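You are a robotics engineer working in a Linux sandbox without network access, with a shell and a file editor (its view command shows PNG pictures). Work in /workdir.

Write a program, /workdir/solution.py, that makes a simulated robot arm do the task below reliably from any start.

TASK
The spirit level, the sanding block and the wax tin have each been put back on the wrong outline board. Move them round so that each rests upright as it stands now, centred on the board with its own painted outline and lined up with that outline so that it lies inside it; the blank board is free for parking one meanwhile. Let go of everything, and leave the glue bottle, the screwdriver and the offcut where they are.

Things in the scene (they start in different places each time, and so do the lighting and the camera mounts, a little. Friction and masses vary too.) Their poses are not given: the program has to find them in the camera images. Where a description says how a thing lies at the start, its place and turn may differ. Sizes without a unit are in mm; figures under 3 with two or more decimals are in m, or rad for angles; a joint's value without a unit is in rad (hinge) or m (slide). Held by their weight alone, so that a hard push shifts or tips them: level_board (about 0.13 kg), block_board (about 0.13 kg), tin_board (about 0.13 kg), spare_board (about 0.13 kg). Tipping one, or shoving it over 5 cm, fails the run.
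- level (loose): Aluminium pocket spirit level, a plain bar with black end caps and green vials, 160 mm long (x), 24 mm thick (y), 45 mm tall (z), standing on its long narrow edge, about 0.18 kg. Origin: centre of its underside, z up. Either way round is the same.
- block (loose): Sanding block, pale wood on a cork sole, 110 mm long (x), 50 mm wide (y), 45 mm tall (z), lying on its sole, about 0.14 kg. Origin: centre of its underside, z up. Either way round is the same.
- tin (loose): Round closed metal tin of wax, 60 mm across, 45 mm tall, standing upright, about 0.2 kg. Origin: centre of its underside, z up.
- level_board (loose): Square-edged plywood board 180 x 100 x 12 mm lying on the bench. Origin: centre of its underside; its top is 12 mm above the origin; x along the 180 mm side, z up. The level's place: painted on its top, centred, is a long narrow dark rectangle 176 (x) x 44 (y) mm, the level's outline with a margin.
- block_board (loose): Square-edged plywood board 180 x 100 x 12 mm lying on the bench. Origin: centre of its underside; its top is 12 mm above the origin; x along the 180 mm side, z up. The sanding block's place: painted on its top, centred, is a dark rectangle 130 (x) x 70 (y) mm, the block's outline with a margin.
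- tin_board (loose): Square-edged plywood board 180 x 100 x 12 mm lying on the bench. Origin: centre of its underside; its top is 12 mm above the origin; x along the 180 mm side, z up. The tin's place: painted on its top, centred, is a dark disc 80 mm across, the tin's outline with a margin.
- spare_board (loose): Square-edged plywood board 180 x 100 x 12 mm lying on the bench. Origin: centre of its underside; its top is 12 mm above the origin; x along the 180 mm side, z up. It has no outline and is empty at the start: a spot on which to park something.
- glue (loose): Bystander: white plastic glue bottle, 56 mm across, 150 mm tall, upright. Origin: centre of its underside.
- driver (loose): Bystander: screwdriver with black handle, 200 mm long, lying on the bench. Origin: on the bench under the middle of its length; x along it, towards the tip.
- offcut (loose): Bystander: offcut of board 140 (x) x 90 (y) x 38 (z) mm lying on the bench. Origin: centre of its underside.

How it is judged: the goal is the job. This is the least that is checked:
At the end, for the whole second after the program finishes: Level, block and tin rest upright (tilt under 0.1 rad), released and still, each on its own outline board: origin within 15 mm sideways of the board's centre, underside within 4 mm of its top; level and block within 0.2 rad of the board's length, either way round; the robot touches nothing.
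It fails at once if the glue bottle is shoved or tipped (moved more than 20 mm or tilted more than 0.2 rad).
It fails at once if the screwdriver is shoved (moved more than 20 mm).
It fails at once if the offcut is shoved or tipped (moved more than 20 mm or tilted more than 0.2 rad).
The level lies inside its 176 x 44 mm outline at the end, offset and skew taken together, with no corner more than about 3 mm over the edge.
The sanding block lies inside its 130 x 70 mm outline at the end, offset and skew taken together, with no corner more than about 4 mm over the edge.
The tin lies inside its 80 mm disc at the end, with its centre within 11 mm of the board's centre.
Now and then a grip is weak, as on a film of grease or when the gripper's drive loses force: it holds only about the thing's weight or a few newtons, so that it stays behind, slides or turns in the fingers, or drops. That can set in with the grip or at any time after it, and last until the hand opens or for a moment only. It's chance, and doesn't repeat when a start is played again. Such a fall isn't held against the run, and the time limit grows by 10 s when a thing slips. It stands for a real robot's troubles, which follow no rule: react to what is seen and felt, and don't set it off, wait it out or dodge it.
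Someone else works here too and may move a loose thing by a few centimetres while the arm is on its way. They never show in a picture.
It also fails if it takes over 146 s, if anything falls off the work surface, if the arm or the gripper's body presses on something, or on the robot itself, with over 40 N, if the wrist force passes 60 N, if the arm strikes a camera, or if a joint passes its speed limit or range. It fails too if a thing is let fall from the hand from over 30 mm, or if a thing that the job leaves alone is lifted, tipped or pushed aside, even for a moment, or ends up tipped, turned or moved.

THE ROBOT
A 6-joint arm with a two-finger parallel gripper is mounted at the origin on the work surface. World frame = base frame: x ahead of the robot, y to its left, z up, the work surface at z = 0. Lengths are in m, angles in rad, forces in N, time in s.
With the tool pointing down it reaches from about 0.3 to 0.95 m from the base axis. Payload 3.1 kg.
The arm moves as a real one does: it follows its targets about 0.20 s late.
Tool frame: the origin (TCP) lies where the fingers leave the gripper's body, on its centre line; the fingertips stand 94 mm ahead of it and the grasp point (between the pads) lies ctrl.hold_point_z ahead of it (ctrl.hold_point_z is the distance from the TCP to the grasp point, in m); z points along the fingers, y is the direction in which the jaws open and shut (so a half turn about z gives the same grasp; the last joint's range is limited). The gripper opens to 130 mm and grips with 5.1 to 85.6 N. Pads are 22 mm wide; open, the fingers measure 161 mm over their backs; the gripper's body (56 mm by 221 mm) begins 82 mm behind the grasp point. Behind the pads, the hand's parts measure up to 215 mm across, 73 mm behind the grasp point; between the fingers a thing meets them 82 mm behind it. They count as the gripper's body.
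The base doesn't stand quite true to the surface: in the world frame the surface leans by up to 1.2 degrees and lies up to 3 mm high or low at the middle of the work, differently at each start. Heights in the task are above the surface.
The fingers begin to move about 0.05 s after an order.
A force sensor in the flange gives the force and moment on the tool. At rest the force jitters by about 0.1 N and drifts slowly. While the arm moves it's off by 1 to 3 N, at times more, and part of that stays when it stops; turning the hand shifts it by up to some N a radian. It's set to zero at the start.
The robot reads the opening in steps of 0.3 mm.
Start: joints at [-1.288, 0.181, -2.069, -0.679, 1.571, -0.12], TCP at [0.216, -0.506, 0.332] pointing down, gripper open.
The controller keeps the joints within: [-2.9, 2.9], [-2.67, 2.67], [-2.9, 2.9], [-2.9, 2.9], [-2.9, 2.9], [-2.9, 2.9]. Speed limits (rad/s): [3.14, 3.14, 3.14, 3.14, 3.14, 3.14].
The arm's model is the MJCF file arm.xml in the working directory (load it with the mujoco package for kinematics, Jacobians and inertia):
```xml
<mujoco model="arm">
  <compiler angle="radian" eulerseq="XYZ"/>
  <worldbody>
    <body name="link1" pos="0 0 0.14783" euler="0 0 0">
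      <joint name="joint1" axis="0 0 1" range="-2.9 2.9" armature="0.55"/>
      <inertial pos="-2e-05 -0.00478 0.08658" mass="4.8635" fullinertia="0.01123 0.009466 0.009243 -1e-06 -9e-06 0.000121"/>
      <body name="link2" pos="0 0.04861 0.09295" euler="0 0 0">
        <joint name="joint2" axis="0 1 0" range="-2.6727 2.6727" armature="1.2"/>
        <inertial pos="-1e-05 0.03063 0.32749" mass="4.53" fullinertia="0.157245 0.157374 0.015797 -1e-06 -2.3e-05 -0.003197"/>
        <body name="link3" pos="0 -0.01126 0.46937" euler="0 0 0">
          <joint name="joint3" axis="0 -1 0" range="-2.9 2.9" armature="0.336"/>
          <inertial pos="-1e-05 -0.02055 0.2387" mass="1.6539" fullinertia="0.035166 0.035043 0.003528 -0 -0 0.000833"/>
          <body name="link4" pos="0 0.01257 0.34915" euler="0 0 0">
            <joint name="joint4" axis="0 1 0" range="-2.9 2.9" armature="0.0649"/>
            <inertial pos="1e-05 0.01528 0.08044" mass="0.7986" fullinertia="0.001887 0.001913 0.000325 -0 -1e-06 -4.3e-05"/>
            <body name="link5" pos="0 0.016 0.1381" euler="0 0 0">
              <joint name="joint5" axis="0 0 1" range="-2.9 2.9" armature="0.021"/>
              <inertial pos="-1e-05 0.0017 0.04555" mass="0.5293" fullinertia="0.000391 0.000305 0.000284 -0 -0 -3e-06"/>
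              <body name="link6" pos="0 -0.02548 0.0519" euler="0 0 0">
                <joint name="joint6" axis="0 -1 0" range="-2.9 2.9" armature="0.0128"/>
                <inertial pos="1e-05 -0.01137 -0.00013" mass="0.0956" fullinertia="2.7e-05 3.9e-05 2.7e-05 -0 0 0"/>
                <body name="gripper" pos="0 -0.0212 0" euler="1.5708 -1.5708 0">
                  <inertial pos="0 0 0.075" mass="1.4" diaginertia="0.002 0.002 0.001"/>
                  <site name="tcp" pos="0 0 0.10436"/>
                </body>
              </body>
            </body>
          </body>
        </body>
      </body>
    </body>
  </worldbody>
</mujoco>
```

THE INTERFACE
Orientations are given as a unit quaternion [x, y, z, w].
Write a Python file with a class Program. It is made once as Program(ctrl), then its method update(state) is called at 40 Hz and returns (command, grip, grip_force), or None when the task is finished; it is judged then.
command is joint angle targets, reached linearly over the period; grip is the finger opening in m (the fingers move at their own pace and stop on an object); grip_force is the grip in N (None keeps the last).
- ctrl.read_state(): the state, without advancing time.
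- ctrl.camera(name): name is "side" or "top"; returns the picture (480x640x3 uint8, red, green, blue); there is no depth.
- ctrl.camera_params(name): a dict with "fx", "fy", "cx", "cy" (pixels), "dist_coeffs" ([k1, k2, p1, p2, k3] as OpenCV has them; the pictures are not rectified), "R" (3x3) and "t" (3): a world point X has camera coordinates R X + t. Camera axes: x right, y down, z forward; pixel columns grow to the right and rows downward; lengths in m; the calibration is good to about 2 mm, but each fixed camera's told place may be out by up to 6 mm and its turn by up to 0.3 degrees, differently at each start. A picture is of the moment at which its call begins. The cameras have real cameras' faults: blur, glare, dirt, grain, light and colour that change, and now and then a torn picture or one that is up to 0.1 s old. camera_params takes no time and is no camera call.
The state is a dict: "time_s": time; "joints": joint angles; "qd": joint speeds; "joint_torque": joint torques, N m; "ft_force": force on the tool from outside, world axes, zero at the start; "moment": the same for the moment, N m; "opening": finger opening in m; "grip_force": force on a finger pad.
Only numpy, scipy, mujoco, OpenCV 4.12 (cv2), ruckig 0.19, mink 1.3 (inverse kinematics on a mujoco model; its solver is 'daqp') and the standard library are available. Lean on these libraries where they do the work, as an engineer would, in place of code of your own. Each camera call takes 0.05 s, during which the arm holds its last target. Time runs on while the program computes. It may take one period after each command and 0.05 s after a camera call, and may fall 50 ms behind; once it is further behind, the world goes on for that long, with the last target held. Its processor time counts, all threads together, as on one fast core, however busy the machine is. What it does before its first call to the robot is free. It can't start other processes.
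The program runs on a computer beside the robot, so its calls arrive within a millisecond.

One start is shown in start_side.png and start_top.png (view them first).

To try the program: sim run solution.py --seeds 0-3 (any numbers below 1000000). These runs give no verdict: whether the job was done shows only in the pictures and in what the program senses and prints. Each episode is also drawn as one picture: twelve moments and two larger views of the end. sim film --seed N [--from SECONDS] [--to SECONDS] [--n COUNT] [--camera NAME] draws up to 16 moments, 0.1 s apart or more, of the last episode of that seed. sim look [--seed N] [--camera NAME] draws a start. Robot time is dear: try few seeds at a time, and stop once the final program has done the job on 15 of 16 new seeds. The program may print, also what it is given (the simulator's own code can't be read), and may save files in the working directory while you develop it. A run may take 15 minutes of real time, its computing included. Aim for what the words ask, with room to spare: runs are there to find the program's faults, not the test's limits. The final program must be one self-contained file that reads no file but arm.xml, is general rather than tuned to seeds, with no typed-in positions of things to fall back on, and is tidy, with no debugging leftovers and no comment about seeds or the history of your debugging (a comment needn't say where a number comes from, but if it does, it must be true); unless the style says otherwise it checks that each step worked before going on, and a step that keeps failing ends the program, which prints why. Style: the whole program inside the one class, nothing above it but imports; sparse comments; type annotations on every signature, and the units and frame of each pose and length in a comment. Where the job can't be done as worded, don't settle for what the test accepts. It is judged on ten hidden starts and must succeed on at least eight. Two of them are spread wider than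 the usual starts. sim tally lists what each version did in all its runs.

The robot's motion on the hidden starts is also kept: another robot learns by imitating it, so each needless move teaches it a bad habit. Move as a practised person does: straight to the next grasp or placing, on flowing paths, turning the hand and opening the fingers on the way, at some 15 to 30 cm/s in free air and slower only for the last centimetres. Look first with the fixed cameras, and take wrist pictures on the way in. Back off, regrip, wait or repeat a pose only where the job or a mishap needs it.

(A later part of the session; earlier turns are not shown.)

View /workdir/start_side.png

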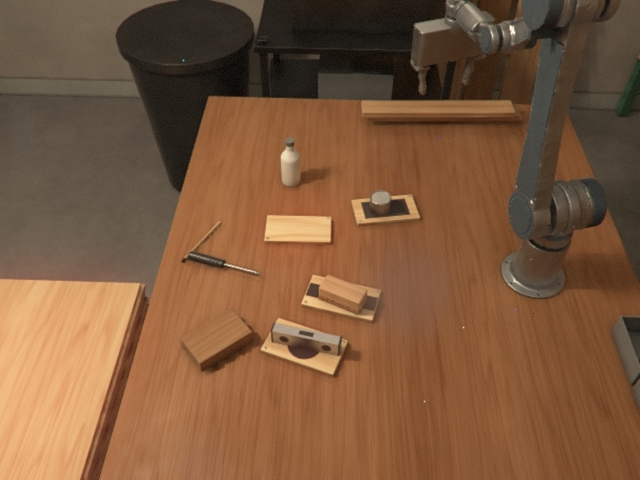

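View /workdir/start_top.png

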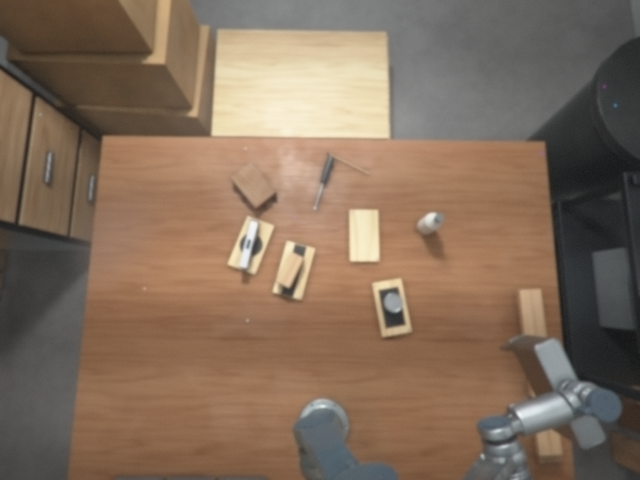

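```bash
cd /workdir; cat > dev/vision.py <<'E'
from dataclasses import dataclass, field
from typing import Any, Generator, Iterator
import cv2
import numpy as np
from numpy.lib.stride_tricks import sliding_window_view
from scipy.optimize import linear_sum_assignment
from scipy.spatial.transform import Rotation

class Program:
    CAMERAS = ("side", "top")
    ITEMS = ("tin", "block", "level")
    BOARD = 0.012
    SIZE = {"level": (0.160, 0.024, 0.045), "block": (0.110, 0.050, 0.045), "tin": (0.060, 0.060, 0.045),
            "board": (0.180, 0.100, 0.012), "offcut": (0.140, 0.090, 0.038), "glue": (0.056, 0.056, 0.150)}
    OUTLINE = {"level": (0.176, 0.044), "block": (0.130, 0.070), "tin": (0.080, 0.080)}
    CELL = 0.003
    BLANK = 0.15

    @dataclass(eq=False)
    class Thing:
        kind: str
        pose: np.ndarray
        base: float = 0.0
        paint: str = ""

    @dataclass
    class View:
        camera: str
        colour: np.ndarray
        hidden: np.ndarray

    def __init__(self, ctrl):
        cv2.setNumThreads(1)
        self.ctrl = ctrl
        self.shapes = self.make_shapes()
        self.told = {c: ctrl.camera_params(c) for c in self.CAMERAS}
        self.calib = np.zeros(15)
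        self.calib_cov = np.diag(np.repeat([0.0025, 0.0035, 0.0025, 0.0035, 0.011], 3) ** 2)
        self.calib_cov[14, 14] = 0.002 ** 2
        self.things = []
        self.mounts = {c: self.mount(c, self.calib) for c in self.CAMERAS}

    def make_shapes(self):
        """Edge samples, a row each: point, tangent, normals of the two faces that meet, smooth flag, weight."""
        X, Y, Z = np.eye(3)
        def line(a, b, n1, n2, weight=1.0, smooth=0.0):
            length = np.linalg.norm(b - a)
            n = max(2, round(length / 0.008))
            return [np.r_[a + (b - a) * (i + 0.5) / n, (b - a) / length, n1, n2, smooth, weight] for i in range(n)]
        def rect(size, z, wall, lid, weight=1.0):
            rows = []
            for u, v, a, b in ((X, Y, size[0], size[1]), (Y, X, size[1], size[0])):
                for s in (-1, 1):
                    mid = s * v * b / 2 + z * Z
                    rows += line(mid - u * a / 2, mid + u * a / 2, s * v if wall else Z, lid, weight)
            return rows
        def ring(centre, radius, u, v, wall, lid, weight=1.0):
            rows = []
            for a in np.linspace(0, 2 * np.pi, max(8, round(radius * 900)), endpoint=False):
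                out = u * np.cos(a) + v * np.sin(a)
                rows.append(np.r_[centre + radius * out, np.cross(np.cross(u, v), out), out if wall else lid, lid, 0, weight])
            return rows
        def box(size):
            rows = rect(size, size[2], True, Z) + rect(size, 0, True, -Z, 0.5)
            for sx in (-1, 1):
                for sy in (-1, 1):
                    foot = np.array([sx * size[0], sy * size[1], 0]) / 2
                    rows += line(foot, foot + size[2] * Z, sx * X, sy * Y)
            return rows
        def barrel(radius, height):
            rows = ring(0 * Z, radius, X, Y, True, -Z, 0.5)
            angles = np.linspace(0, 2 * np.pi, 25)
            outs = np.c_[np.cos(angles), np.sin(angles), 0 * angles]
            for a, b in zip(outs, outs[1:]):
                foot = radius * (a + b) / np.linalg.norm(a + b)
                rows += line(foot, foot + height * Z, a, b, smooth=1.0)
            return rows
        shapes = {kind: box(self.SIZE[kind]) for kind in ("level", "block", "offcut")}
        shapes["level"] += rect((0.034, 0.012), 0.045, False, Z)
        for x in (-0.05, 0.05):
            for s in (-1, 1):
                shapes["level"] += ring(np.array([x, s * 0.012, 0.0225]), 0.0105, X, Z, False, s * Y)
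        shapes["tin"] = barrel(0.030, 0.045) + ring(0.044 * Z, 0.0295, X, Y, True, Z)
        shapes["glue"] = barrel(0.028, 0.100) + ring(0.150 * Z, 0.012, X, Y, True, Z)
        shapes["board"] = rect(self.SIZE["board"], self.BOARD, True, Z)
        shapes["paint level"] = rect(self.OUTLINE["level"], self.BOARD, False, Z, 2.0)
        shapes["paint block"] = rect(self.OUTLINE["block"], self.BOARD, False, Z, 2.0)
        shapes["paint tin"] = ring(self.BOARD * Z, 0.040, X, Y, False, Z, 2.0)
        for item in self.ITEMS:
            shapes["board" + item] = shapes["board"] + shapes["paint " + item]
        return {name: np.array(rows) for name, rows in shapes.items()}

    def mount(self, camera, calib):
        """Map (3x4) from bench coordinates to camera coordinates."""
        told, i = self.told[camera], 6 * self.CAMERAS.index(camera)
        turn = np.asarray(told["R"]) @ Rotation.from_rotvec(calib[i:i + 3]).as_matrix()
        eye = -np.asarray(told["R"]).T @ told["t"] + calib[i + 3:i + 6]
        lean = np.eye(4)[:3]
        lean[2] += [calib[12], calib[13], 0, calib[14] - 0.55 * calib[12]]
        lean[:, 3] -= eye
        return turn @ lean

    def project(self, camera, points, mount=None):
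        told, m = self.told[camera], self.mounts[camera] if mount is None else mount
        p = points @ m[:, :3].T + m[:, 3]
        u = p[..., :2] / p[..., 2:]
        r2 = u[..., :1] ** 2 + u[..., 1:] ** 2
        k = told["dist_coeffs"]
        return u * (1 + r2 * (k[0] + r2 * (k[1] + r2 * k[4]))) * [told["fx"], told["fy"]] + [told["cx"], told["cy"]]

    def eye(self, camera):
        m = self.mounts[camera]
        return -np.linalg.solve(m[:, :3], m[:, 3])

    @staticmethod
    def spin(yaw):
        c, s = np.cos(yaw), np.sin(yaw)
        return np.array([[c, -s, 0], [s, c, 0], [0, 0, 1]])

    def edges(self, shape, pose, base, camera):
        rows, turn, origin = self.shapes[shape], self.spin(pose[2]), np.array([pose[0], pose[1], base])
        sight = (self.eye(camera) - origin) @ turn
        sight /= np.linalg.norm(sight)
        a, b = rows[:, 6:9] @ sight, rows[:, 9:12] @ sight
        rows = rows[np.where(rows[:, 12] > 0, (a * b < 0) & (sight[2] < 0.95), np.maximum(a, b) > 0.25)]
        return rows[:, :3] @ turn.T + origin, rows[:, 3:6] @ turn.T, rows[:, 13]

    def hull(self, thing):
        sx, sy, sz = self.SIZE[thing.kind]
        if thing.kind in ("tin", "glue"):
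            a = np.linspace(0, 2 * np.pi, 12, endpoint=False)
            rim = np.c_[np.cos(a), np.sin(a)] * sx / 2
        else:
            rim = np.array([[1, 1], [1, -1], [-1, -1], [-1, 1]]) * [sx / 2, sy / 2]
        pts = np.array([[x, y, z] for z in (0, sz) for x, y in rim])
        return pts @ self.spin(thing.pose[2]).T + [*thing.pose[:2], thing.base]

    def cover(self, mask, camera, points, margin):
        poly = cv2.convexHull(np.rint(self.project(camera, points)).astype(np.int32))
        cv2.fillConvexPoly(mask, poly, 1)
        cv2.polylines(mask, [poly], True, 1, 2 * margin)

    def mask(self, view, thing):
        mask = view.hidden.copy()
        for other in self.things:
            if other is not thing and other.kind in self.ITEMS + ("glue",):
                self.cover(mask, view.camera, self.hull(other), 2)
        return mask

    def make_view(self, camera, picture):
        rgb = cv2.GaussianBlur(picture.astype(np.float32), (0, 0), 0.8)
        light = cv2.GaussianBlur(cv2.resize(rgb, (80, 60), interpolation=cv2.INTER_AREA).mean(2), (0, 0), 3)
        light = cv2.resize(1 / (light + 10), rgb.shape[1::-1])
        mix = np.array([[0.33, 0.34, 0.33], [1.3, -1.3, 0], [0, 0.8, -0.8]], np.float32)
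        return self.View(camera, cv2.transform(rgb, mix) * light[..., None], np.zeros(rgb.shape[:2], np.uint8))

    def match(self, view, thing, shape, reach, yaws):
        """Edge match, 0 to 1, indexed [yaw, x, y], of shifts up to reach cells."""
        size = self.SIZE[thing.kind]
        z = thing.base + (size[2] if thing.kind == "board" else 0.65 * size[2])
        pad = int((np.hypot(*size[:2]) / 2 + size[2]) / self.CELL) + 2
        half = np.asarray(reach) + pad
        gx, gy = [c + self.CELL * np.arange(-n, n + 1) for c, n in zip(thing.pose, half)]
        grid = np.stack(np.broadcast_arrays(gx[:, None], gy[None], z), -1)
        pix = self.project(view.camera, grid).astype(np.float32)
        flat = cv2.remap(view.colour, pix, None, cv2.INTER_LINEAR, borderMode=cv2.BORDER_REPLICATE)
        hidden = cv2.remap(self.mask(view, thing), pix, None, cv2.INTER_NEAREST, borderValue=1) > 0
        dx, dy = cv2.Sobel(flat, -1, 0, 1, scale=1 / 8), cv2.Sobel(flat, -1, 1, 0, scale=1 / 8)
        xx, yy, xy = [cv2.transform(a * b, np.ones((1, 3))) for a, b in ((dx, dx), (dy, dy), (dx, dy))]
        power = xx + yy
        # Ridge crests count for more than their flanks.
        scale = 1 / (0.5 * power + 0.5 * cv2.dilate(power, np.ones((3, 3))) + self.FAINT ** 2)
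        response = np.empty((12, *xx.shape), np.float32)
        for i in range(12):
            a = 2 * np.pi * i / 12
            along = ((xx - yy) * float(np.cos(a)) + xy * float(2 * np.sin(a)))
            response[i] = np.maximum(2 * along - power, 0) * scale
        response[:, hidden] = self.BLANK
        windows = sliding_window_view(response, (2 * reach[0] + 1, 2 * reach[1] + 1), axis=(1, 2))
        eye, scores = self.eye(view.camera), []
        for yaw in yaws:
            points, tangents, weights = self.edges(shape, [*thing.pose[:2], yaw], thing.base, view.camera)
            ends = np.stack([points, points + 0.001 * tangents]) - eye
            ends = eye[:2] + ends[..., :2] * (z - eye[2]) / ends[..., 2:]
            run = ends[1] - ends[0]
            bins = np.rint((np.arctan2(run[:, 1], run[:, 0]) / np.pi + 0.5) * 12).astype(int) % 12
            cells = np.clip(np.rint((ends[0] - thing.pose[:2]) / self.CELL).astype(int) + pad, 0, 2 * pad)
            scores.append(np.einsum("n,nij->ij", (weights / weights.sum()).astype(np.float32), windows[bins, cells[:, 0], cells[:, 1]]))
        return np.array(scores)
    FAINT = 0.035

    def search(self, views, thing, radius, yaws, shape=""):
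        n = round(radius / self.CELL)
        scores = sum(self.match(v, thing, shape or thing.kind + thing.paint, (n, n), yaws) for v in views) / len(views)
        k, i, j = np.unravel_index(scores.argmax(), scores.shape)
        return float(scores[k, i, j]), np.r_[thing.pose[:2] + self.CELL * (np.array([i, j]) - n), yaws[k]]

    def fit(self, view, thing, start):
        """Sub-pixel pose, its information matrix, and shares of outline visible and matched."""
        pose, mask, camera = start.copy(), self.mask(view, thing), view.camera
        steps = np.arange(-4, 4.1, 0.5)
        for width in (2.0, 1.2, 0.8, 0.8):
            points, tangents, weights = self.edges(thing.kind + thing.paint, pose, thing.base, camera)
            arm = points - [*pose[:2], 0]
            moves = np.stack(np.broadcast_arrays(0 * arm, tangents, [1, 0, 0], [0, 1, 0], arm[:, [1, 0, 2]] * [-1, 1, 0]))
            pix = self.project(camera, points + 1e-4 * moves)
            run = pix[1] - pix[0]
            run /= np.linalg.norm(run, axis=1, keepdims=True)
            normal = run[:, ::-1] * [-1, 1]
            jac = ((pix[2:] - pix[0]) * normal).sum(2).T / 1e-4
            probes = (pix[0][:, None] + steps[:, None] * normal[:, None]).astype(np.float32)
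            free = cv2.remap(mask, probes[:, 8:9], None, cv2.INTER_NEAREST, borderValue=1)[:, 0] == 0
            colour = sum(cv2.remap(view.colour, probes + (s * run[:, None]).astype(np.float32), None, cv2.INTER_CUBIC) for s in (-1, 0, 1)) / 3
            slope = np.linalg.norm(colour[:, 2:] - colour[:, :-2], axis=2)
            left, mid, right = slope[:, :-2], slope[:, 1:-1], slope[:, 2:]
            offset = steps[2:-2] + 0.25 * (right - left) / np.maximum(2 * mid - left - right, 1e-6)
            crest = (mid >= left) & (mid > right)
            merit = crest * mid ** 2 / (mid ** 2 + self.FAINT ** 2) / (1 + (offset / width) ** 2) ** 2
            best = (np.arange(len(merit)), merit.argmax(1))
            w = merit[best] * weights * free
            info = jac.T @ (jac * w[:, None])
            prior = np.diag([0.01, 0.01, 0.1]) ** 2
            pose += np.linalg.solve(info + np.linalg.inv(prior) * 0.2, jac.T @ (w * offset[best]))
        seen = (weights * free).sum()
        return pose, info, seen / weights.sum(), w.sum() / max(seen, 1e-6)

    def bias(self, camera, point):
        pix = self.project(camera, point)
        by_place = (self.project(camera, point + 1e-5 * np.eye(3)[:2]) - pix).T
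        by_calib = np.array([self.project(camera, point, self.mount(camera, self.calib + d)) - pix for d in 1e-5 * np.eye(15)]).T
        return np.linalg.solve(by_place, by_calib)

    def learn(self, rows, errors, sigma):
        rows = np.atleast_2d(rows)
        gain = self.calib_cov @ rows.T @ np.linalg.inv(rows @ self.calib_cov @ rows.T + sigma ** 2 * np.eye(len(rows)))
        step = gain @ np.atleast_1d(errors)
        self.calib += step
        self.calib_cov -= gain @ rows @ self.calib_cov
        self.mounts = {c: self.mount(c, self.calib) for c in self.CAMERAS}
        return step

    def survey(self, views):
        side, top = views
        centre, reach = np.array([0.57, 0.0, 0.0]), (100, 185)
        yaws = np.arange(-18, 18) * np.pi / 36
        probe = self.Thing("board", centre)
        s, t = [self.match(v, probe, "board", reach, yaws) for v in views]
        scores = t + np.array([cv2.dilate(m, np.ones((11, 13))) for m in s])
        boards = []
        self.log=[]
        for _ in range(5):
            k, i, j = np.unravel_index(scores.argmax(), scores.shape)
            self.log.append(round(float(scores.max()),2))
            scores[:, max(i - 28, 0):i + 29, max(j - 28, 0):j + 29] = 0
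            boards.append(self.Thing("board", np.r_[centre[:2] + self.CELL * (np.array([i, j]) - reach), yaws[k]]))
        boards = boards[:4]
        rows, errors = [], []
        for board in boards:
            a, b = [self.fit(v, board, self.search([v], board, 0.021, board.pose[2] + np.array([-0.04, 0, 0.04]))[1])[0] for v in views]
            point = np.r_[b[:2], self.BOARD]
            rows.append(self.bias("side", point) - self.bias("top", point))
            errors.append((a - b)[:2])
        self.log.append(np.round(np.concatenate(errors)*1000,1))
        self.learn(np.vstack(rows), np.concatenate(errors), 0.002)
        for board in boards:
            board.pose = self.search(views, board, 0.012, board.pose[2] + np.array([-0.04, 0, 0.04]))[1]
        found = [[self.search(views, self.Thing(kind, b.pose, self.BOARD), 0.045, yaws[:1] if kind == "tin" else yaws) for b in boards] for kind in self.ITEMS]
        table = np.array([[f[0] for f in row] for row in found])
        self.log.append(table.round(2))
        _, where = linear_sum_assignment(-table)
        items = [self.Thing(kind, row[i][1], self.BOARD) for kind, row, i in zip(self.ITEMS, found, where)]
        self.things = boards + items
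        table = np.array([[self.search(views, b, 0.003, b.pose[2:], "paint " + kind)[0] for b in boards] for kind in self.ITEMS])
        self.log.append(table.round(2))
        for kind, i in zip(self.ITEMS, linear_sum_assignment(-table)[1]):
            boards[i].paint = kind
        for kind, ys in (("glue", yaws[:1]), ("offcut", yaws)):
            r = 0.06 if kind == "glue" else 0.15
            best = sorted([self.search(views, self.Thing(kind, np.array([x, y, 0])), r, ys) for x in np.arange(0.32+r, 0.95, 2*r) for y in np.arange(-0.6+r, 0.6, 2*r)], key=lambda f: -f[0])
            self.log.append([(round(f[0],2),f[1].round(2)) for f in best[:3]])
            self.things.append(self.Thing(kind, best[0][1]))
E
cat > dev/tv.py <<'E'
import sys,pickle,time,cv2,numpy as np
sys.path.insert(0,'dev')
from vision import Program
class C:
    def __init__(s,d): s.d=d
    def camera_params(s,n): return s.d[n+'_p']
tiles=[]
for k in map(int,sys.argv[1:]):
    d=pickle.load(open(f'data/s{k}.pkl','rb')); p=Program(C(d))
    t=time.process_time()
    views=[p.make_view(c,np.median(d[c],0)) for c in p.CAMERAS]
    p.survey(views); print('==',k,round(time.process_time()-t,2),p.log[:5],p.log[5]); print(np.hstack(p.log[6:8])); print(p.log[8],'\n',p.log[9])
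    row=[]
    for th in p.things:
        f=[p.fit(v,th,th.pose) for v in views]
        print('  ',th.kind,th.paint,th.pose.round(3),((f[0][0]-f[1][0])*1000).round(1),np.round([f[0][2:],f[1][2:]],2).tolist())
        th.f=f
    for i,c in enumerate(p.CAMERAS):
        S=2.5 if i==0 else 3
        im=cv2.resize(d[c][0][...,::-1],None,fx=S,fy=S,interpolation=cv2.INTER_CUBIC)
        for th in p.things:
            for u in p.project(c,p.edges(th.kind+th.paint,th.f[i][0],th.base,c)[0]):
                cv2.circle(im,tuple(np.rint((u+.5)*S-.5).astype(int)),1,(255,0,0) if th.kind=='board' else (0,255,0),-1)
        row.append(im[320:1170,400:1200] if i==0 else im[400:1250,480:1480])
    tiles.append(np.hstack(row))
cv2.imwrite('pics/v.png',np.vstack(tiles[:2]))
E
OMP_NUM_THREADS=1 python dev/tv.py 8 1 0 2 3 4 5 6 7 9 10 11 12 13 14 15
```

View /workdir/pics/v.png

```text
== 8 0.92 [1.6, 1.38, 1.08, 1.03, 0.64] [-5.1 -5.6 -4.  -3.8 -4.  -6.6 -3.6 -7.2]
[[0.11 0.6  0.22 0.24 0.07 0.14 0.38 0.19]
 [0.29 0.3  0.34 0.56 0.1  0.59 0.21 0.2 ]
 [0.24 0.28 0.46 0.33 0.25 0.23 0.24 0.33]]
[(0.54, array([ 0.72, -0.3 , -1.57])), (0.29, array([ 0.5 , -0.11, -1.57])), (0.29, array([ 0.52, -0.17, -1.57]))] 
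 [(0.36, array([ 0.68,  0.04, -0.09])), (0.36, array([0.38, 0.37, 0.09])), (0.28, array([ 0.46, -0.16,  0.17]))]
   board  [0.357 0.378 0.087] [-0.6 -0.2  3.8] [[1.0, 0.83], [1.0, 0.9]]
   board block [ 0.672  0.039 -0.087] [-0.4 -0.4  6.9] [[0.79, 0.8], [0.89, 0.72]]
   board tin [ 0.432 -0.348 -0.175] [-0.6 -1.3 -0.1] [[0.42, 0.68], [0.71, 0.67]]
   board level [ 0.444 -0.174  0.215] [ 0.5 -1.4  1.3] [[0.54, 0.68], [0.64, 0.64]]
   tin  [ 0.675  0.039 -1.571] [ -1.2  -1.6 130.2] [[1.0, 0.57], [1.0, 0.57]]
   block  [ 0.441 -0.177  0.175] [ 0.2 -0.1  5.3] [[1.0, 0.67], [1.0, 0.58]]
   level  [ 0.432 -0.345 -0.349] [-0.5 -2.  20. ] [[1.0, 0.59], [1.0, 0.42]]
   glue  [ 0.719 -0.297 -1.571] [-1.3  0.9 56.8] [[1.0, 0.75], [1.0, 0.63]]
   offcut  [ 0.683  0.036 -0.087] [ 0.5  0.2 22.8] [[0.82, 0.32], [1.0, 0.28]]
== 1 0.9 [1.5, 1.39, 1.37, 1.11, 0.64] [  1.7 -11.4   2.5  -7.2   3.6  -6.2   3.7  -6.6]
[[0.13 0.53 0.25 0.24 0.06 0.14 0.44 0.15]
 [0.28 0.36 0.4  0.51 0.09 0.59 0.23 0.14]
 [0.25 0.34 0.52 0.32 0.26 0.24 0.21 0.36]]
[(0.59, array([ 0.69, -0.34, -1.57])), (0.42, array([ 0.68, -0.33, -1.57])), (0.28, array([ 0.54, -0.03, -1.57]))] 
 [(0.45, array([0.79, 0.37, 0.79])), (0.39, array([ 0.52, -0.04, -0.09])), (0.38, array([0.61, 0.15, 0.  ]))]
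   board  [ 0.354 -0.222  0.302] [-0.6 -1.1  6.7] [[1.0, 0.87], [1.0, 0.89]]
   board block [ 0.507 -0.054 -0.047] [-0.8 -0.7  6.4] [[0.78, 0.61], [0.89, 0.7]]
   board tin [0.63  0.156 0.   ] [-0.3 -0.7 -2.8] [[0.49, 0.67], [0.74, 0.69]]
   board level [0.558 0.351 0.309] [ 2.1 -1.1  7.2] [[0.62, 0.55], [0.62, 0.64]]
   tin  [ 0.522 -0.051 -1.571] [ -0.9  -2.4 -38.2] [[1.0, 0.56], [1.0, 0.46]]
   block  [0.561 0.345 0.524] [ 0.5  0.4 -7.9] [[1.0, 0.6], [1.0, 0.5]]
   level  [ 0.624  0.15  -0.087] [ 1.2 -0.7 10.5] [[1.0, 0.78], [1.0, 0.47]]
   glue  [ 0.686 -0.336 -1.571] [ -2.5   5.6 142.1] [[1.0, 0.64], [1.0, 0.51]]
   offcut  [0.791 0.369 0.785] [-0.9  1.6  6.7] [[1.0, 0.55], [1.0, 0.53]]
== 0 0.88 [1.4, 1.29, 1.25, 1.05, 0.75] [ -7.9   4.3 -10.3  -0.8  -7.3   9.2  -9.    1.4]
[[0.13 0.5  0.26 0.2  0.03 0.12 0.46 0.17]
 [0.28 0.26 0.39 0.44 0.06 0.58 0.18 0.14]
 [0.22 0.23 0.61 0.28 0.23 0.23 0.18 0.29]]
[(0.66, array([ 0.74, -0.32, -1.57])), (0.28, array([ 0.47,  0.16, -1.57])), (0.27, array([ 0.44,  0.1 , -1.57]))] 
 [(0.45, array([0.77, 0.36, 0.  ])), (0.33, array([0.6 , 0.29, 0.17])), (0.3, array([ 0.55, -0.27, -0.35]))]
   board  [ 0.537 -0.045 -0.396] [0.2 0.  4.9] [[1.0, 0.94], [1.0, 0.85]]
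   board block [0.588 0.288 0.175] [-1.  -1.6  6.1] [[0.8, 0.74], [0.89, 0.79]]
   board tin [ 0.579 -0.282 -0.349] [0.  0.4 3.3] [[0.49, 0.66], [0.74, 0.71]]
   board level [ 0.534  0.12  -0.349] [-0.9 -0.7  9.5] [[0.56, 0.66], [0.62, 0.49]]
   tin  [ 0.6    0.291 -1.571] [-2.1 -0.2 98.8] [[1.0, 0.48], [1.0, 0.55]]
   block  [ 0.537  0.123 -0.349] [-1.3 -0.3 36.7] [[1.0, 0.59], [1.0, 0.41]]
   level  [ 0.576 -0.285 -0.524] [0.9 0.4 7.5] [[1.0, 0.67], [1.0, 0.62]]
   glue  [ 0.737 -0.318 -1.571] [  -1.1    0.9 -495. ] [[1.0, 0.71], [1.0, 0.53]]
   offcut  [0.773 0.363 0.   ] [-0.8  0.5  2.9] [[1.0, 0.59], [1.0, 0.42]]
== 2 0.89 [1.68, 1.38, 1.26, 1.18, 0.71] [ 3.4  3.7  5.1 15.3  8.  21.7  4.7 10.7]
[[0.1  0.41 0.25 0.21 0.06 0.13 0.37 0.16]
 [0.3  0.32 0.42 0.48 0.13 0.51 0.18 0.17]
 [0.23 0.32 0.45 0.34 0.33 0.28 0.22 0.32]]
[(0.55, array([ 0.71, -0.32, -1.57])), (0.34, array([ 0.56, -0.  , -1.57])), (0.28, array([ 0.67, -0.16, -1.57]))] 
 [(0.4, array([0.5 , 0.39, 0.09])), (0.37, array([ 0.62, -0.11, -0.26])), (0.35, array([ 0.54,  0.04, -0.35]))]
   board level [0.48  0.387 0.087] [-0.5 -0.6 -3.8] [[1.0, 0.37], [1.0, 0.45]]
   board block [ 0.642 -0.126 -0.309] [-1.1 -3.6  5.2] [[0.73, 0.64], [0.83, 0.69]]
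   board tin [ 0.522 -0.327 -0.262] [1.3 3.9 6.4] [[0.51, 0.42], [0.69, 0.53]]
   board  [ 0.528  0.045 -0.302] [-0.2  0.7 -0.1] [[0.78, 0.64], [1.0, 0.74]]
   tin  [ 0.666 -0.129 -1.571] [-1.3 -2.3 70.8] [[1.0, 0.55], [1.0, 0.55]]
   block  [ 0.525  0.051 -0.436] [ -1.7  -2.  -14.9] [[1.0, 0.7], [1.0, 0.5]]
   level  [ 0.519 -0.336 -0.262] [ 1.2 -4.6 -9.1] [[1.0, 0.53], [1.0, 0.38]]
   glue  [ 0.707 -0.324 -1.571] [-0.7 -5.8  4.1] [[1.0, 0.65], [1.0, 0.64]]
   offcut  [0.5   0.387 0.087] [ 3.4  2.9 -2.7] [[1.0, 0.38], [1.0, 0.47]]
== 3 0.87 [1.61, 1.36, 1.3, 1.17, 0.63] [ 0.1  5.8 -1.   3.5 -0.9  5.9 -0.6  3.8]
[[0.1  0.47 0.24 0.26 0.04 0.13 0.4  0.19]
 [0.28 0.3  0.38 0.54 0.08 0.55 0.19 0.18]
 [0.21 0.25 0.48 0.32 0.26 0.26 0.21 0.37]]
[(0.51, array([ 0.71, -0.3 , -1.57])), (0.33, array([ 0.54,  0.21, -1.57])), (0.3, array([ 0.4 , -0.4 , -1.57]))] 
 [(0.36, array([0.68, 0.27, 0.79])), (0.36, array([ 0.52, -0.16, -0.26])), (0.33, array([0.46, 0.19, 0.  ]))]
   board  [0.369 0.399 0.262] [  0.3   0.9 -11.9] [[1.0, 0.92], [1.0, 0.9]]
   board block [ 0.501 -0.162 -0.262] [-0.3 -2.3 -8.7] [[0.75, 0.76], [0.89, 0.71]]
   board tin [ 0.459 -0.411  0.   ] [-0.1 -1.   9.5] [[0.47, 0.53], [0.6, 0.58]]
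   board level [0.483 0.192 0.047] [ -0.3  -1.1 -18.1] [[0.57, 0.64], [0.63, 0.59]]
   tin  [ 0.507 -0.159 -1.571] [  0.   -2.2 211.5] [[1.0, 0.5], [1.0, 0.77]]
   block  [0.48  0.201 0.087] [  1.5   0.7 -12.4] [[1.0, 0.69], [1.0, 0.51]]
   level  [ 0.462 -0.417  0.175] [ -0.5  -2.4 -26.7] [[1.0, 0.57], [1.0, 0.45]]
   glue  [ 0.71  -0.3   -1.571] [  1.   -6.9 -32. ] [[1.0, 0.58], [1.0, 0.7]]
   offcut  [0.683 0.273 0.785] [  2.   -4.2 -25.7] [[1.0, 0.64], [1.0, 0.31]]
== 4 0.87 [1.48, 1.33, 1.3, 1.15, 0.68] [3.4 4.1 7.3 4.7 4.9 3.3 6.8 2.1]
[[0.11 0.26 0.48 0.25 0.04 0.39 0.19 0.15]
 [0.35 0.34 0.33 0.46 0.06 0.19 0.68 0.15]
 [0.25 0.43 0.29 0.28 0.23 0.2  0.23 0.35]]
[(0.57, array([ 0.72, -0.33, -1.57])), (0.28, array([ 0.67, -0.36, -1.57])), (0.25, array([ 0.56, -0.05, -1.57]))] 
 [(0.44, array([0.73, 0.32, 0.44])), (0.43, array([0.57, 0.2 , 0.  ])), (0.36, array([ 0.52, -0.02, -0.17]))]
   board  [0.555 0.207 0.04 ] [-1.9  0.9 21.6] [[1.0, 0.89], [1.0, 0.92]]
   board tin [ 0.555 -0.342  0.   ] [ 1.4 -0.9 11.9] [[0.41, 0.7], [0.71, 0.7]]
   board block [ 0.513 -0.009 -0.222] [-0.5 -1.  17. ] [[0.84, 0.82], [0.92, 0.73]]
   board level [ 0.501  0.441 -0.302] [-3.1  0.1 22.6] [[0.63, 0.7], [0.63, 0.47]]
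   tin  [ 0.522 -0.018 -1.571] [-1.7 -0.8  6. ] [[1.0, 0.61], [1.0, 0.65]]
   block  [ 0.504  0.45  -0.436] [ -4.2   1.9 -18.2] [[1.0, 0.41], [1.0, 0.46]]
   level  [ 0.549 -0.339  0.175] [-1.5 -3.1 33.2] [[1.0, 0.65], [1.0, 0.43]]
   glue  [ 0.722 -0.327 -1.571] [-0.5  6.  20.1] [[1.0, 0.72], [1.0, 0.54]]
   offcut  [0.728 0.318 0.436] [-0.8  2.6 19.8] [[1.0, 0.63], [1.0, 0.45]]
== 5 0.91 [1.45, 1.41, 1.27, 0.93, 0.69] [ 3.6  8.3  2.4  3.6  1.   0.8  4.5 11.3]
[[0.18 0.43 0.25 0.24 0.05 0.13 0.44 0.15]
 [0.32 0.32 0.41 0.55 0.06 0.63 0.2  0.12]
 [0.26 0.34 0.54 0.31 0.19 0.29 0.24 0.27]]
[(0.6, array([ 0.7 , -0.32, -1.57])), (0.32, array([ 0.44, -0.27, -1.57])), (0.28, array([ 0.7 , -0.36, -1.57]))] 
 [(0.51, array([0.73, 0.37, 0.79])), (0.41, array([ 0.53,  0.04, -0.35])), (0.34, array([ 0.62, -0.13,  0.09]))]
   board  [ 0.636 -0.126  0.127] [ 0.9  0.5 -1. ] [[1.0, 0.53], [1.0, 0.9]]
   board block [ 0.516  0.039 -0.309] [-0.9 -1.6  6.9] [[0.82, 0.61], [0.86, 0.68]]
   board tin [ 0.597  0.246 -0.175] [-1.4 -0.5  7.1] [[0.53, 0.54], [0.72, 0.65]]
   board level [ 0.369 -0.255 -0.135] [ 0.  -3.  11.1] [[0.52, 0.47], [0.63, 0.52]]
   tin  [ 0.534  0.018 -1.571] [  1.1  -2.2 231.4] [[1.0, 0.57], [1.0, 0.45]]
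   block  [ 0.366 -0.246 -0.349] [-0.5 -3.2 37.5] [[1.0, 0.64], [1.0, 0.7]]
   level  [ 0.597  0.234 -0.262] [ 1.2 -0.9 15.4] [[1.0, 0.66], [1.0, 0.57]]
   glue  [ 0.698 -0.324 -1.571] [-0.  -1.6 49.3] [[1.0, 0.77], [1.0, 0.58]]
   offcut  [0.728 0.369 0.785] [-1.2  0.9  4.2] [[1.0, 0.64], [1.0, 0.49]]
== 6 0.89 [1.44, 1.32, 1.17, 1.08, 0.66] [4.9 2.3 3.9 2.2 0.7 4.  2.  3.3]
[[0.1  0.44 0.21 0.25 0.07 0.18 0.41 0.14]
 [0.18 0.3  0.36 0.61 0.13 0.51 0.21 0.15]
 [0.21 0.27 0.48 0.46 0.27 0.23 0.17 0.4 ]]
[(0.58, array([ 0.72, -0.32, -1.57])), (0.25, array([ 0.64,  0.2 , -1.57])), (0.25, array([ 0.52,  0.2 , -1.57]))] 
 [(0.39, array([ 0.6 ,  0.19, -0.09])), (0.36, array([0.73, 0.33, 1.13])), (0.35, array([ 0.62, -0.1 , -0.09]))]
   board  [0.483 0.408 0.436] [ 1.1 -0.  -1.2] [[1.0, 0.92], [1.0, 0.82]]
   board block [ 0.579  0.198 -0.127] [ 1.  -0.9  4.5] [[0.77, 0.83], [0.8, 0.72]]
   board tin [ 0.414 -0.429  0.262] [-1.  -0.4 10.2] [[0.43, 0.64], [0.66, 0.59]]
   board level [ 0.636 -0.108 -0.087] [-0.8  0.1  6.1] [[0.58, 0.7], [0.67, 0.6]]
   tin  [ 0.543  0.198 -1.571] [-1.9 -2.8  4.5] [[1.0, 0.62], [1.0, 0.51]]
   block  [ 0.639 -0.117  0.   ] [-0.8  1.2 24.2] [[1.0, 0.7], [1.0, 0.65]]
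   level  [ 0.42  -0.429  0.087] [-1.7 -1.9 21.3] [[1.0, 0.62], [1.0, 0.49]]
   glue  [ 0.719 -0.324 -1.571] [-2.5  2.4 51.5] [[1.0, 0.7], [1.0, 0.6]]
   offcut  [ 0.596  0.192 -0.087] [ 0.5 -1.1 -2.9] [[0.73, 0.35], [0.84, 0.4]]
== 7 0.87 [1.57, 1.4, 1.35, 1.15, 0.73] [ 4.9  7.4  3.6 -0.6  4.1  0.7  4.5  5.2]
[[0.11 0.21 0.57 0.21 0.04 0.4  0.16 0.2 ]
 [0.38 0.4  0.32 0.52 0.06 0.18 0.65 0.2 ]
 [0.24 0.46 0.31 0.33 0.21 0.2  0.21 0.31]]
[(0.41, array([ 0.69, -0.31, -1.57])), (0.33, array([ 0.44, -0.08, -1.57])), (0.31, array([ 0.68, -0.3 , -1.57]))] 
 [(0.55, array([0.79, 0.39, 0.7 ])), (0.4, array([0.65, 0.15, 0.26])), (0.37, array([ 0.5 , -0.29, -0.17]))]
   board  [ 0.486 -0.291 -0.135] [0.2 0.6 1.6] [[1.0, 0.89], [1.0, 0.92]]
   board tin [ 0.57   0.315 -0.135] [-0.6 -1.  -7.8] [[0.66, 0.84], [0.62, 0.7]]
   board block [0.672 0.147 0.222] [ 0.2 -1.3 -4.4] [[0.84, 0.8], [0.92, 0.8]]
   board level [ 0.51  -0.138 -0.175] [-0.2  0.  -4.6] [[0.56, 0.65], [0.64, 0.61]]
   tin  [ 0.657  0.138 -1.571] [   1.3   -0.3 -140.5] [[1.0, 0.57], [1.0, 0.56]]
   block  [ 0.513 -0.129 -0.175] [ 0.2 -2.4 -2.6] [[1.0, 0.62], [1.0, 0.5]]
   level  [ 0.573  0.324 -0.262] [  1.2  -0.7 -11.8] [[1.0, 0.7], [1.0, 0.35]]
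   glue  [ 0.689 -0.306 -1.571] [-0.6 -1.1 27.4] [[1.0, 0.69], [1.0, 0.57]]
   offcut  [0.788 0.387 0.698] [ 1.  -1.7  5. ] [[1.0, 0.61], [1.0, 0.61]]
== 9 0.85 [1.44, 1.25, 1.14, 1.0, 0.67] [-3.5 11.6 -3.4 17.6 -5.9 11.7 -0.5 17.4]
[[0.11 0.27 0.56 0.2  0.04 0.46 0.13 0.15]
 [0.3  0.35 0.27 0.44 0.07 0.19 0.52 0.13]
 [0.25 0.48 0.25 0.29 0.22 0.22 0.23 0.28]]
[(0.6, array([ 0.71, -0.3 , -1.57])), (0.3, array([ 0.44, -0.27, -1.57])), (0.25, array([ 0.44, -0.2 , -1.57]))] 
 [(0.41, array([0.74, 0.29, 0.87])), (0.37, array([ 0.42,  0.03, -0.35])), (0.36, array([0.5 , 0.34, 0.09]))]
   board  [ 0.441  0.027 -0.309] [-0.3 -2.  11.8] [[1.0, 0.8], [1.0, 0.6]]
   board tin [ 0.675 -0.036 -0.302] [-0.7 -0.8 17.5] [[0.49, 0.63], [0.78, 0.61]]
   board block [0.48  0.336 0.127] [-0.9 -0.6  8.3] [[0.84, 0.6], [0.89, 0.39]]
   board level [ 0.366 -0.273  0.047] [  1.1   1.3 -19.5] [[0.55, 0.41], [0.64, 0.44]]
   tin  [ 0.474  0.321 -1.571] [-2.5  0.9 93.7] [[1.0, 0.37], [1.0, 0.72]]
   block  [ 0.372 -0.27   0.087] [ 1.6 -4.7 24.2] [[1.0, 0.7], [1.0, 0.59]]
   level  [ 0.675 -0.039 -0.524] [ 2.4 -1.  14.2] [[1.0, 0.66], [1.0, 0.46]]
   glue  [ 0.713 -0.303 -1.571] [ -2.2   1.3 119.8] [[1.0, 0.48], [1.0, 0.63]]
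   offcut  [0.743 0.294 0.873] [-2.4  3.7 -0.5] [[1.0, 0.54], [1.0, 0.49]]
== 10 0.82 [1.61, 1.35, 1.33, 1.16, 0.62] [-0.8 14.6 -1.1 11.4 -2.9  5.4 -1.9 10.3]
[[0.14 0.53 0.22 0.22 0.05 0.17 0.32 0.19]
 [0.27 0.3  0.43 0.53 0.09 0.58 0.19 0.19]
 [0.27 0.31 0.53 0.32 0.26 0.26 0.22 0.36]]
[(0.53, array([ 0.65, -0.35, -1.57])), (0.48, array([ 0.65, -0.36, -1.57])), (0.29, array([ 0.64,  0.09, -1.57]))] 
 [(0.38, array([0.6 , 0.26, 0.7 ])), (0.37, array([ 0.52, -0.07,  0.26])), (0.25, array([ 0.62,  0.08, -0.26]))]
   board  [ 0.591 -0.24   0.785] [0.6 0.7 8.3] [[1.0, 0.85], [1.0, 0.91]]
   board block [ 0.531 -0.078  0.222] [ 0.5 -0.5  4. ] [[0.76, 0.79], [0.92, 0.67]]
   board tin [ 0.414  0.255 -0.127] [-0.7 -1.8  6.1] [[0.57, 0.78], [0.66, 0.73]]
   board level [ 0.585  0.087 -0.262] [ 0.1  0.7 14.3] [[0.54, 0.67], [0.63, 0.65]]
   tin  [ 0.519 -0.075 -1.571] [ -0.4  -1.  -97.7] [[1.0, 0.6], [1.0, 0.63]]
   block  [ 0.582  0.09  -0.175] [ 0.6  0.8 12.2] [[1.0, 0.68], [1.0, 0.47]]
   level  [0.408 0.264 0.   ] [-2.3 -0.4 21.3] [[1.0, 0.67], [1.0, 0.48]]
   glue  [ 0.653 -0.351 -1.571] [   0.9    1.8 -334.9] [[1.0, 0.65], [1.0, 0.54]]
   offcut  [0.599 0.264 0.698] [-1.7  1.1  2.2] [[1.0, 0.5], [1.0, 0.49]]
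== 11 0.85 [1.51, 1.43, 1.41, 1.0, 0.61] [13.   5.1 13.1  1.9 13.4  3.9 13.1  1.3]
[[0.52 0.11 0.24 0.21 0.16 0.04 0.39 0.14]
 [0.32 0.24 0.37 0.47 0.58 0.02 0.22 0.13]
 [0.27 0.19 0.43 0.29 0.24 0.16 0.25 0.28]]
[(0.47, array([ 0.68, -0.33, -1.57])), (0.4, array([ 0.68, -0.33, -1.57])), (0.27, array([ 0.63, -0.36, -1.57]))] 
 [(0.39, array([ 0.39,  0.36, -0.26])), (0.39, array([0.75, 0.33, 0.35])), (0.34, array([0.47, 0.18, 0.  ]))]
   board block [ 0.414  0.348 -0.262] [ 0.2 -0.7 -3.2] [[0.85, 0.87], [0.88, 0.57]]
   board  [ 0.402 -0.237  0.262] [ 0.2 -0.1 -3. ] [[1.0, 0.92], [1.0, 0.74]]
   board tin [0.486 0.183 0.   ] [ 0.6 -0.6 -5.7] [[0.48, 0.74], [0.76, 0.6]]
   board level [ 0.678 -0.102 -0.349] [-2.  -0.3  1. ] [[0.53, 0.67], [0.67, 0.45]]
   tin  [ 0.414  0.345 -1.571] [ 0.2  0.1 93.4] [[1.0, 0.65], [1.0, 0.56]]
   block  [ 0.675 -0.093 -0.436] [ 0.1 -1.  21.6] [[1.0, 0.67], [1.0, 0.62]]
   level  [ 0.489  0.186 -0.087] [ 1.4 -0.9  3.7] [[1.0, 0.6], [1.0, 0.52]]
   glue  [ 0.68  -0.333 -1.571] [ 0.8 -0.3 47.5] [[1.0, 0.77], [1.0, 0.54]]
   offcut  [ 0.395  0.357 -0.262] [-0.1  7.6  4.6] [[0.92, 0.49], [0.97, 0.26]]
== 12 0.94 [1.45, 1.33, 1.26, 1.07, 0.81] [-9.7 -4.2 -8.5  0.1 -9.2 -3.4 -7.6 -0.3]
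[[0.09 0.55 0.24 0.27 0.06 0.14 0.31 0.16]
 [0.31 0.32 0.43 0.51 0.12 0.64 0.24 0.14]
 [0.2  0.32 0.57 0.27 0.28 0.28 0.22 0.31]]
[(0.61, array([ 0.71, -0.3 , -1.57])), (0.27, array([ 0.54,  0.39, -1.57])), (0.25, array([ 0.59, -0.35, -1.57]))] 
 [(0.38, array([0.84, 0.47, 1.05])), (0.38, array([0.57, 0.19, 0.  ])), (0.37, array([ 0.61, -0.1 , -0.17]))]
   board  [ 0.606  0.378 -0.087] [-0.7 -0.3  6.3] [[1.0, 0.88], [1.0, 0.69]]
   board block [ 0.591 -0.108 -0.175] [-0.5 -1.5 10.7] [[0.84, 0.66], [0.9, 0.7]]
   board tin [0.585 0.195 0.047] [-0.3 -1.4 10.5] [[0.5, 0.77], [0.69, 0.68]]
   board level [ 0.525 -0.378  0.309] [-0.1 -1.1 10.4] [[0.54, 0.61], [0.59, 0.53]]
   tin  [ 0.603 -0.12  -1.571] [-0.6 -2.1 91.6] [[1.0, 0.56], [1.0, 0.73]]
   block  [ 0.525 -0.378  0.175] [  0.9  -2.6 -14.4] [[1.0, 0.74], [1.0, 0.5]]
   level  [ 0.591  0.204 -0.087] [-0.5 -0.4 22.8] [[1.0, 0.56], [1.0, 0.62]]
   glue  [ 0.713 -0.303 -1.571] [  -2.1    1.3 -219.1] [[1.0, 0.53], [1.0, 0.57]]
   offcut  [0.839 0.468 1.047] [0.9 0.9 1. ] [[1.0, 0.52], [1.0, 0.28]]
== 13 0.94 [1.62, 1.54, 1.26, 1.12, 0.74] [ 2.1 -0.7 -0.1  4.2  4.7 -5.5  4.8 -3.8]
[[0.17 0.57 0.24 0.21 0.07 0.16 0.37 0.14]
 [0.29 0.32 0.4  0.52 0.09 0.6  0.25 0.13]
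 [0.28 0.29 0.49 0.33 0.25 0.24 0.28 0.3 ]]
[(0.43, array([ 0.74, -0.28, -1.57])), (0.33, array([ 0.52, -0.17, -1.57])), (0.31, array([ 0.54, -0.04, -1.57]))] 
 [(0.51, array([0.71, 0.3 , 0.35])), (0.41, array([0.71, 0.3 , 0.35])), (0.4, array([ 0.36,  0.47, -0.26]))]
   board  [0.558 0.171 0.302] [-0.6 -0.5 -2.4] [[1.0, 0.86], [1.0, 0.85]]
   board block [ 0.384  0.462 -0.262] [-1.9 -0.2 -0.5] [[0.87, 0.84], [0.83, 0.59]]
   board tin [ 0.453 -0.24   0.04 ] [ 1.5 -1.2  4.1] [[0.48, 0.84], [0.64, 0.69]]
   board level [ 0.63  -0.102 -0.222] [ 0.6 -0.5 -2. ] [[0.54, 0.76], [0.62, 0.56]]
   tin  [ 0.396  0.459 -1.571] [-1.8  0.7 83.3] [[1.0, 0.62], [1.0, 0.53]]
   block  [ 0.621 -0.099 -0.087] [  0.6  -0.2 -19.7] [[1.0, 0.64], [1.0, 0.49]]
   level  [ 0.45  -0.249  0.175] [ 1.5 -1.9 51.2] [[1.0, 0.5], [1.0, 0.34]]
   glue  [ 0.743 -0.279 -1.571] [   2.7   -0.8 -154.9] [[1.0, 0.68], [1.0, 0.5]]
   offcut  [0.713 0.3   0.349] [-0.7 -0.1 12.8] [[1.0, 0.66], [1.0, 0.41]]
== 14 0.89 [1.59, 1.27, 1.2, 1.17, 0.62] [ 7.  -5.2  7.6 -2.3  6.6 -4.   6.5 -6. ]
[[0.11 0.21 0.26 0.63 0.06 0.45 0.17 0.13]
 [0.38 0.38 0.52 0.27 0.04 0.23 0.15 0.57]
 [0.23 0.55 0.37 0.23 0.24 0.26 0.34 0.23]]
[(0.38, array([ 0.74, -0.29, -1.57])), (0.25, array([ 0.34,  0.28, -1.57])), (0.25, array([ 0.54,  0.16, -1.57]))] 
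 [(0.39, array([0.69, 0.39, 0.35])), (0.35, array([ 0.37,  0.26, -0.26])), (0.35, array([ 0.41, -0.22, -0.17]))]
   board  [ 0.399 -0.222 -0.175] [ 0.4 -0.  -4.9] [[1.0, 0.91], [1.0, 0.92]]
   board tin [ 0.39   0.261 -0.302] [ 0.8 -0.1 -5.4] [[0.47, 0.83], [0.73, 0.66]]
   board level [0.618 0.237 0.262] [ 1.5 -0.3 -3. ] [[0.56, 0.65], [0.64, 0.57]]
   board block [ 0.645 -0.033  0.135] [-0.5 -1.4 -2.5] [[0.78, 0.78], [0.88, 0.73]]
   tin  [ 0.648 -0.03  -1.571] [ 0.5 -2.9 54.6] [[1.0, 0.53], [1.0, 0.62]]
   block  [0.606 0.24  0.087] [-0.8  0.3 -3.6] [[1.0, 0.57], [1.0, 0.53]]
   level  [ 0.393  0.255 -0.175] [ 1.2 -0.1 -2.4] [[1.0, 0.68], [1.0, 0.57]]
   glue  [ 0.74  -0.285 -1.571] [-0.8 -2.2 65. ] [[1.0, 0.64], [1.0, 0.36]]
   offcut  [0.692 0.39  0.349] [ 1.1  0.2 14.1] [[1.0, 0.5], [1.0, 0.42]]
== 15 0.89 [1.49, 1.28, 1.07, 1.01, 0.62] [-4.1 11.3 -4.3 -0.4 -4.9  7.  -4.9  3. ]
[[0.1  0.59 0.19 0.22 0.04 0.13 0.37 0.16]
 [0.33 0.31 0.38 0.54 0.06 0.56 0.22 0.19]
 [0.2  0.28 0.53 0.33 0.28 0.27 0.18 0.32]]
[(0.33, array([ 0.69, -0.3 , -1.57])), (0.33, array([ 0.52,  0.4 , -1.57])), (0.29, array([ 0.41,  0.12, -1.57]))] 
 [(0.42, array([0.79, 0.4 , 0.44])), (0.38, array([ 0.54,  0.39, -0.09])), (0.33, array([ 0.36, -0.38,  0.09]))]
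   board  [ 0.375 -0.39   0.04 ] [-0.   0.7  0.2] [[1.0, 0.9], [1.0, 0.78]]
   board block [ 0.558  0.39  -0.127] [ 0.4 -1.6 -3.2] [[0.84, 0.83], [0.85, 0.66]]
   board tin [ 0.54  -0.141  0.262] [-0.3 -0.4 -1.5] [[0.45, 0.66], [0.72, 0.58]]
   board level [ 0.492  0.141 -0.309] [ 0.  -0.5  0.4] [[0.54, 0.64], [0.64, 0.52]]
   tin  [ 0.558  0.402 -1.571] [ -0.2  -3.  130. ] [[1.0, 0.46], [1.0, 0.6]]
   block  [ 0.489  0.144 -0.175] [ -0.5   0.4 -23.7] [[1.0, 0.66], [1.0, 0.54]]
   level  [ 0.537 -0.132  0.436] [ 0.1 -0.5 -3.8] [[1.0, 0.63], [1.0, 0.41]]
   glue  [ 0.692 -0.297 -1.571] [-0.9  0.6 10.5] [[1.0, 0.61], [1.0, 0.41]]
   offcut  [0.788 0.405 0.436] [ 0.6 -0.8 12.4] [[1.0, 0.47], [1.0, 0.46]]
```

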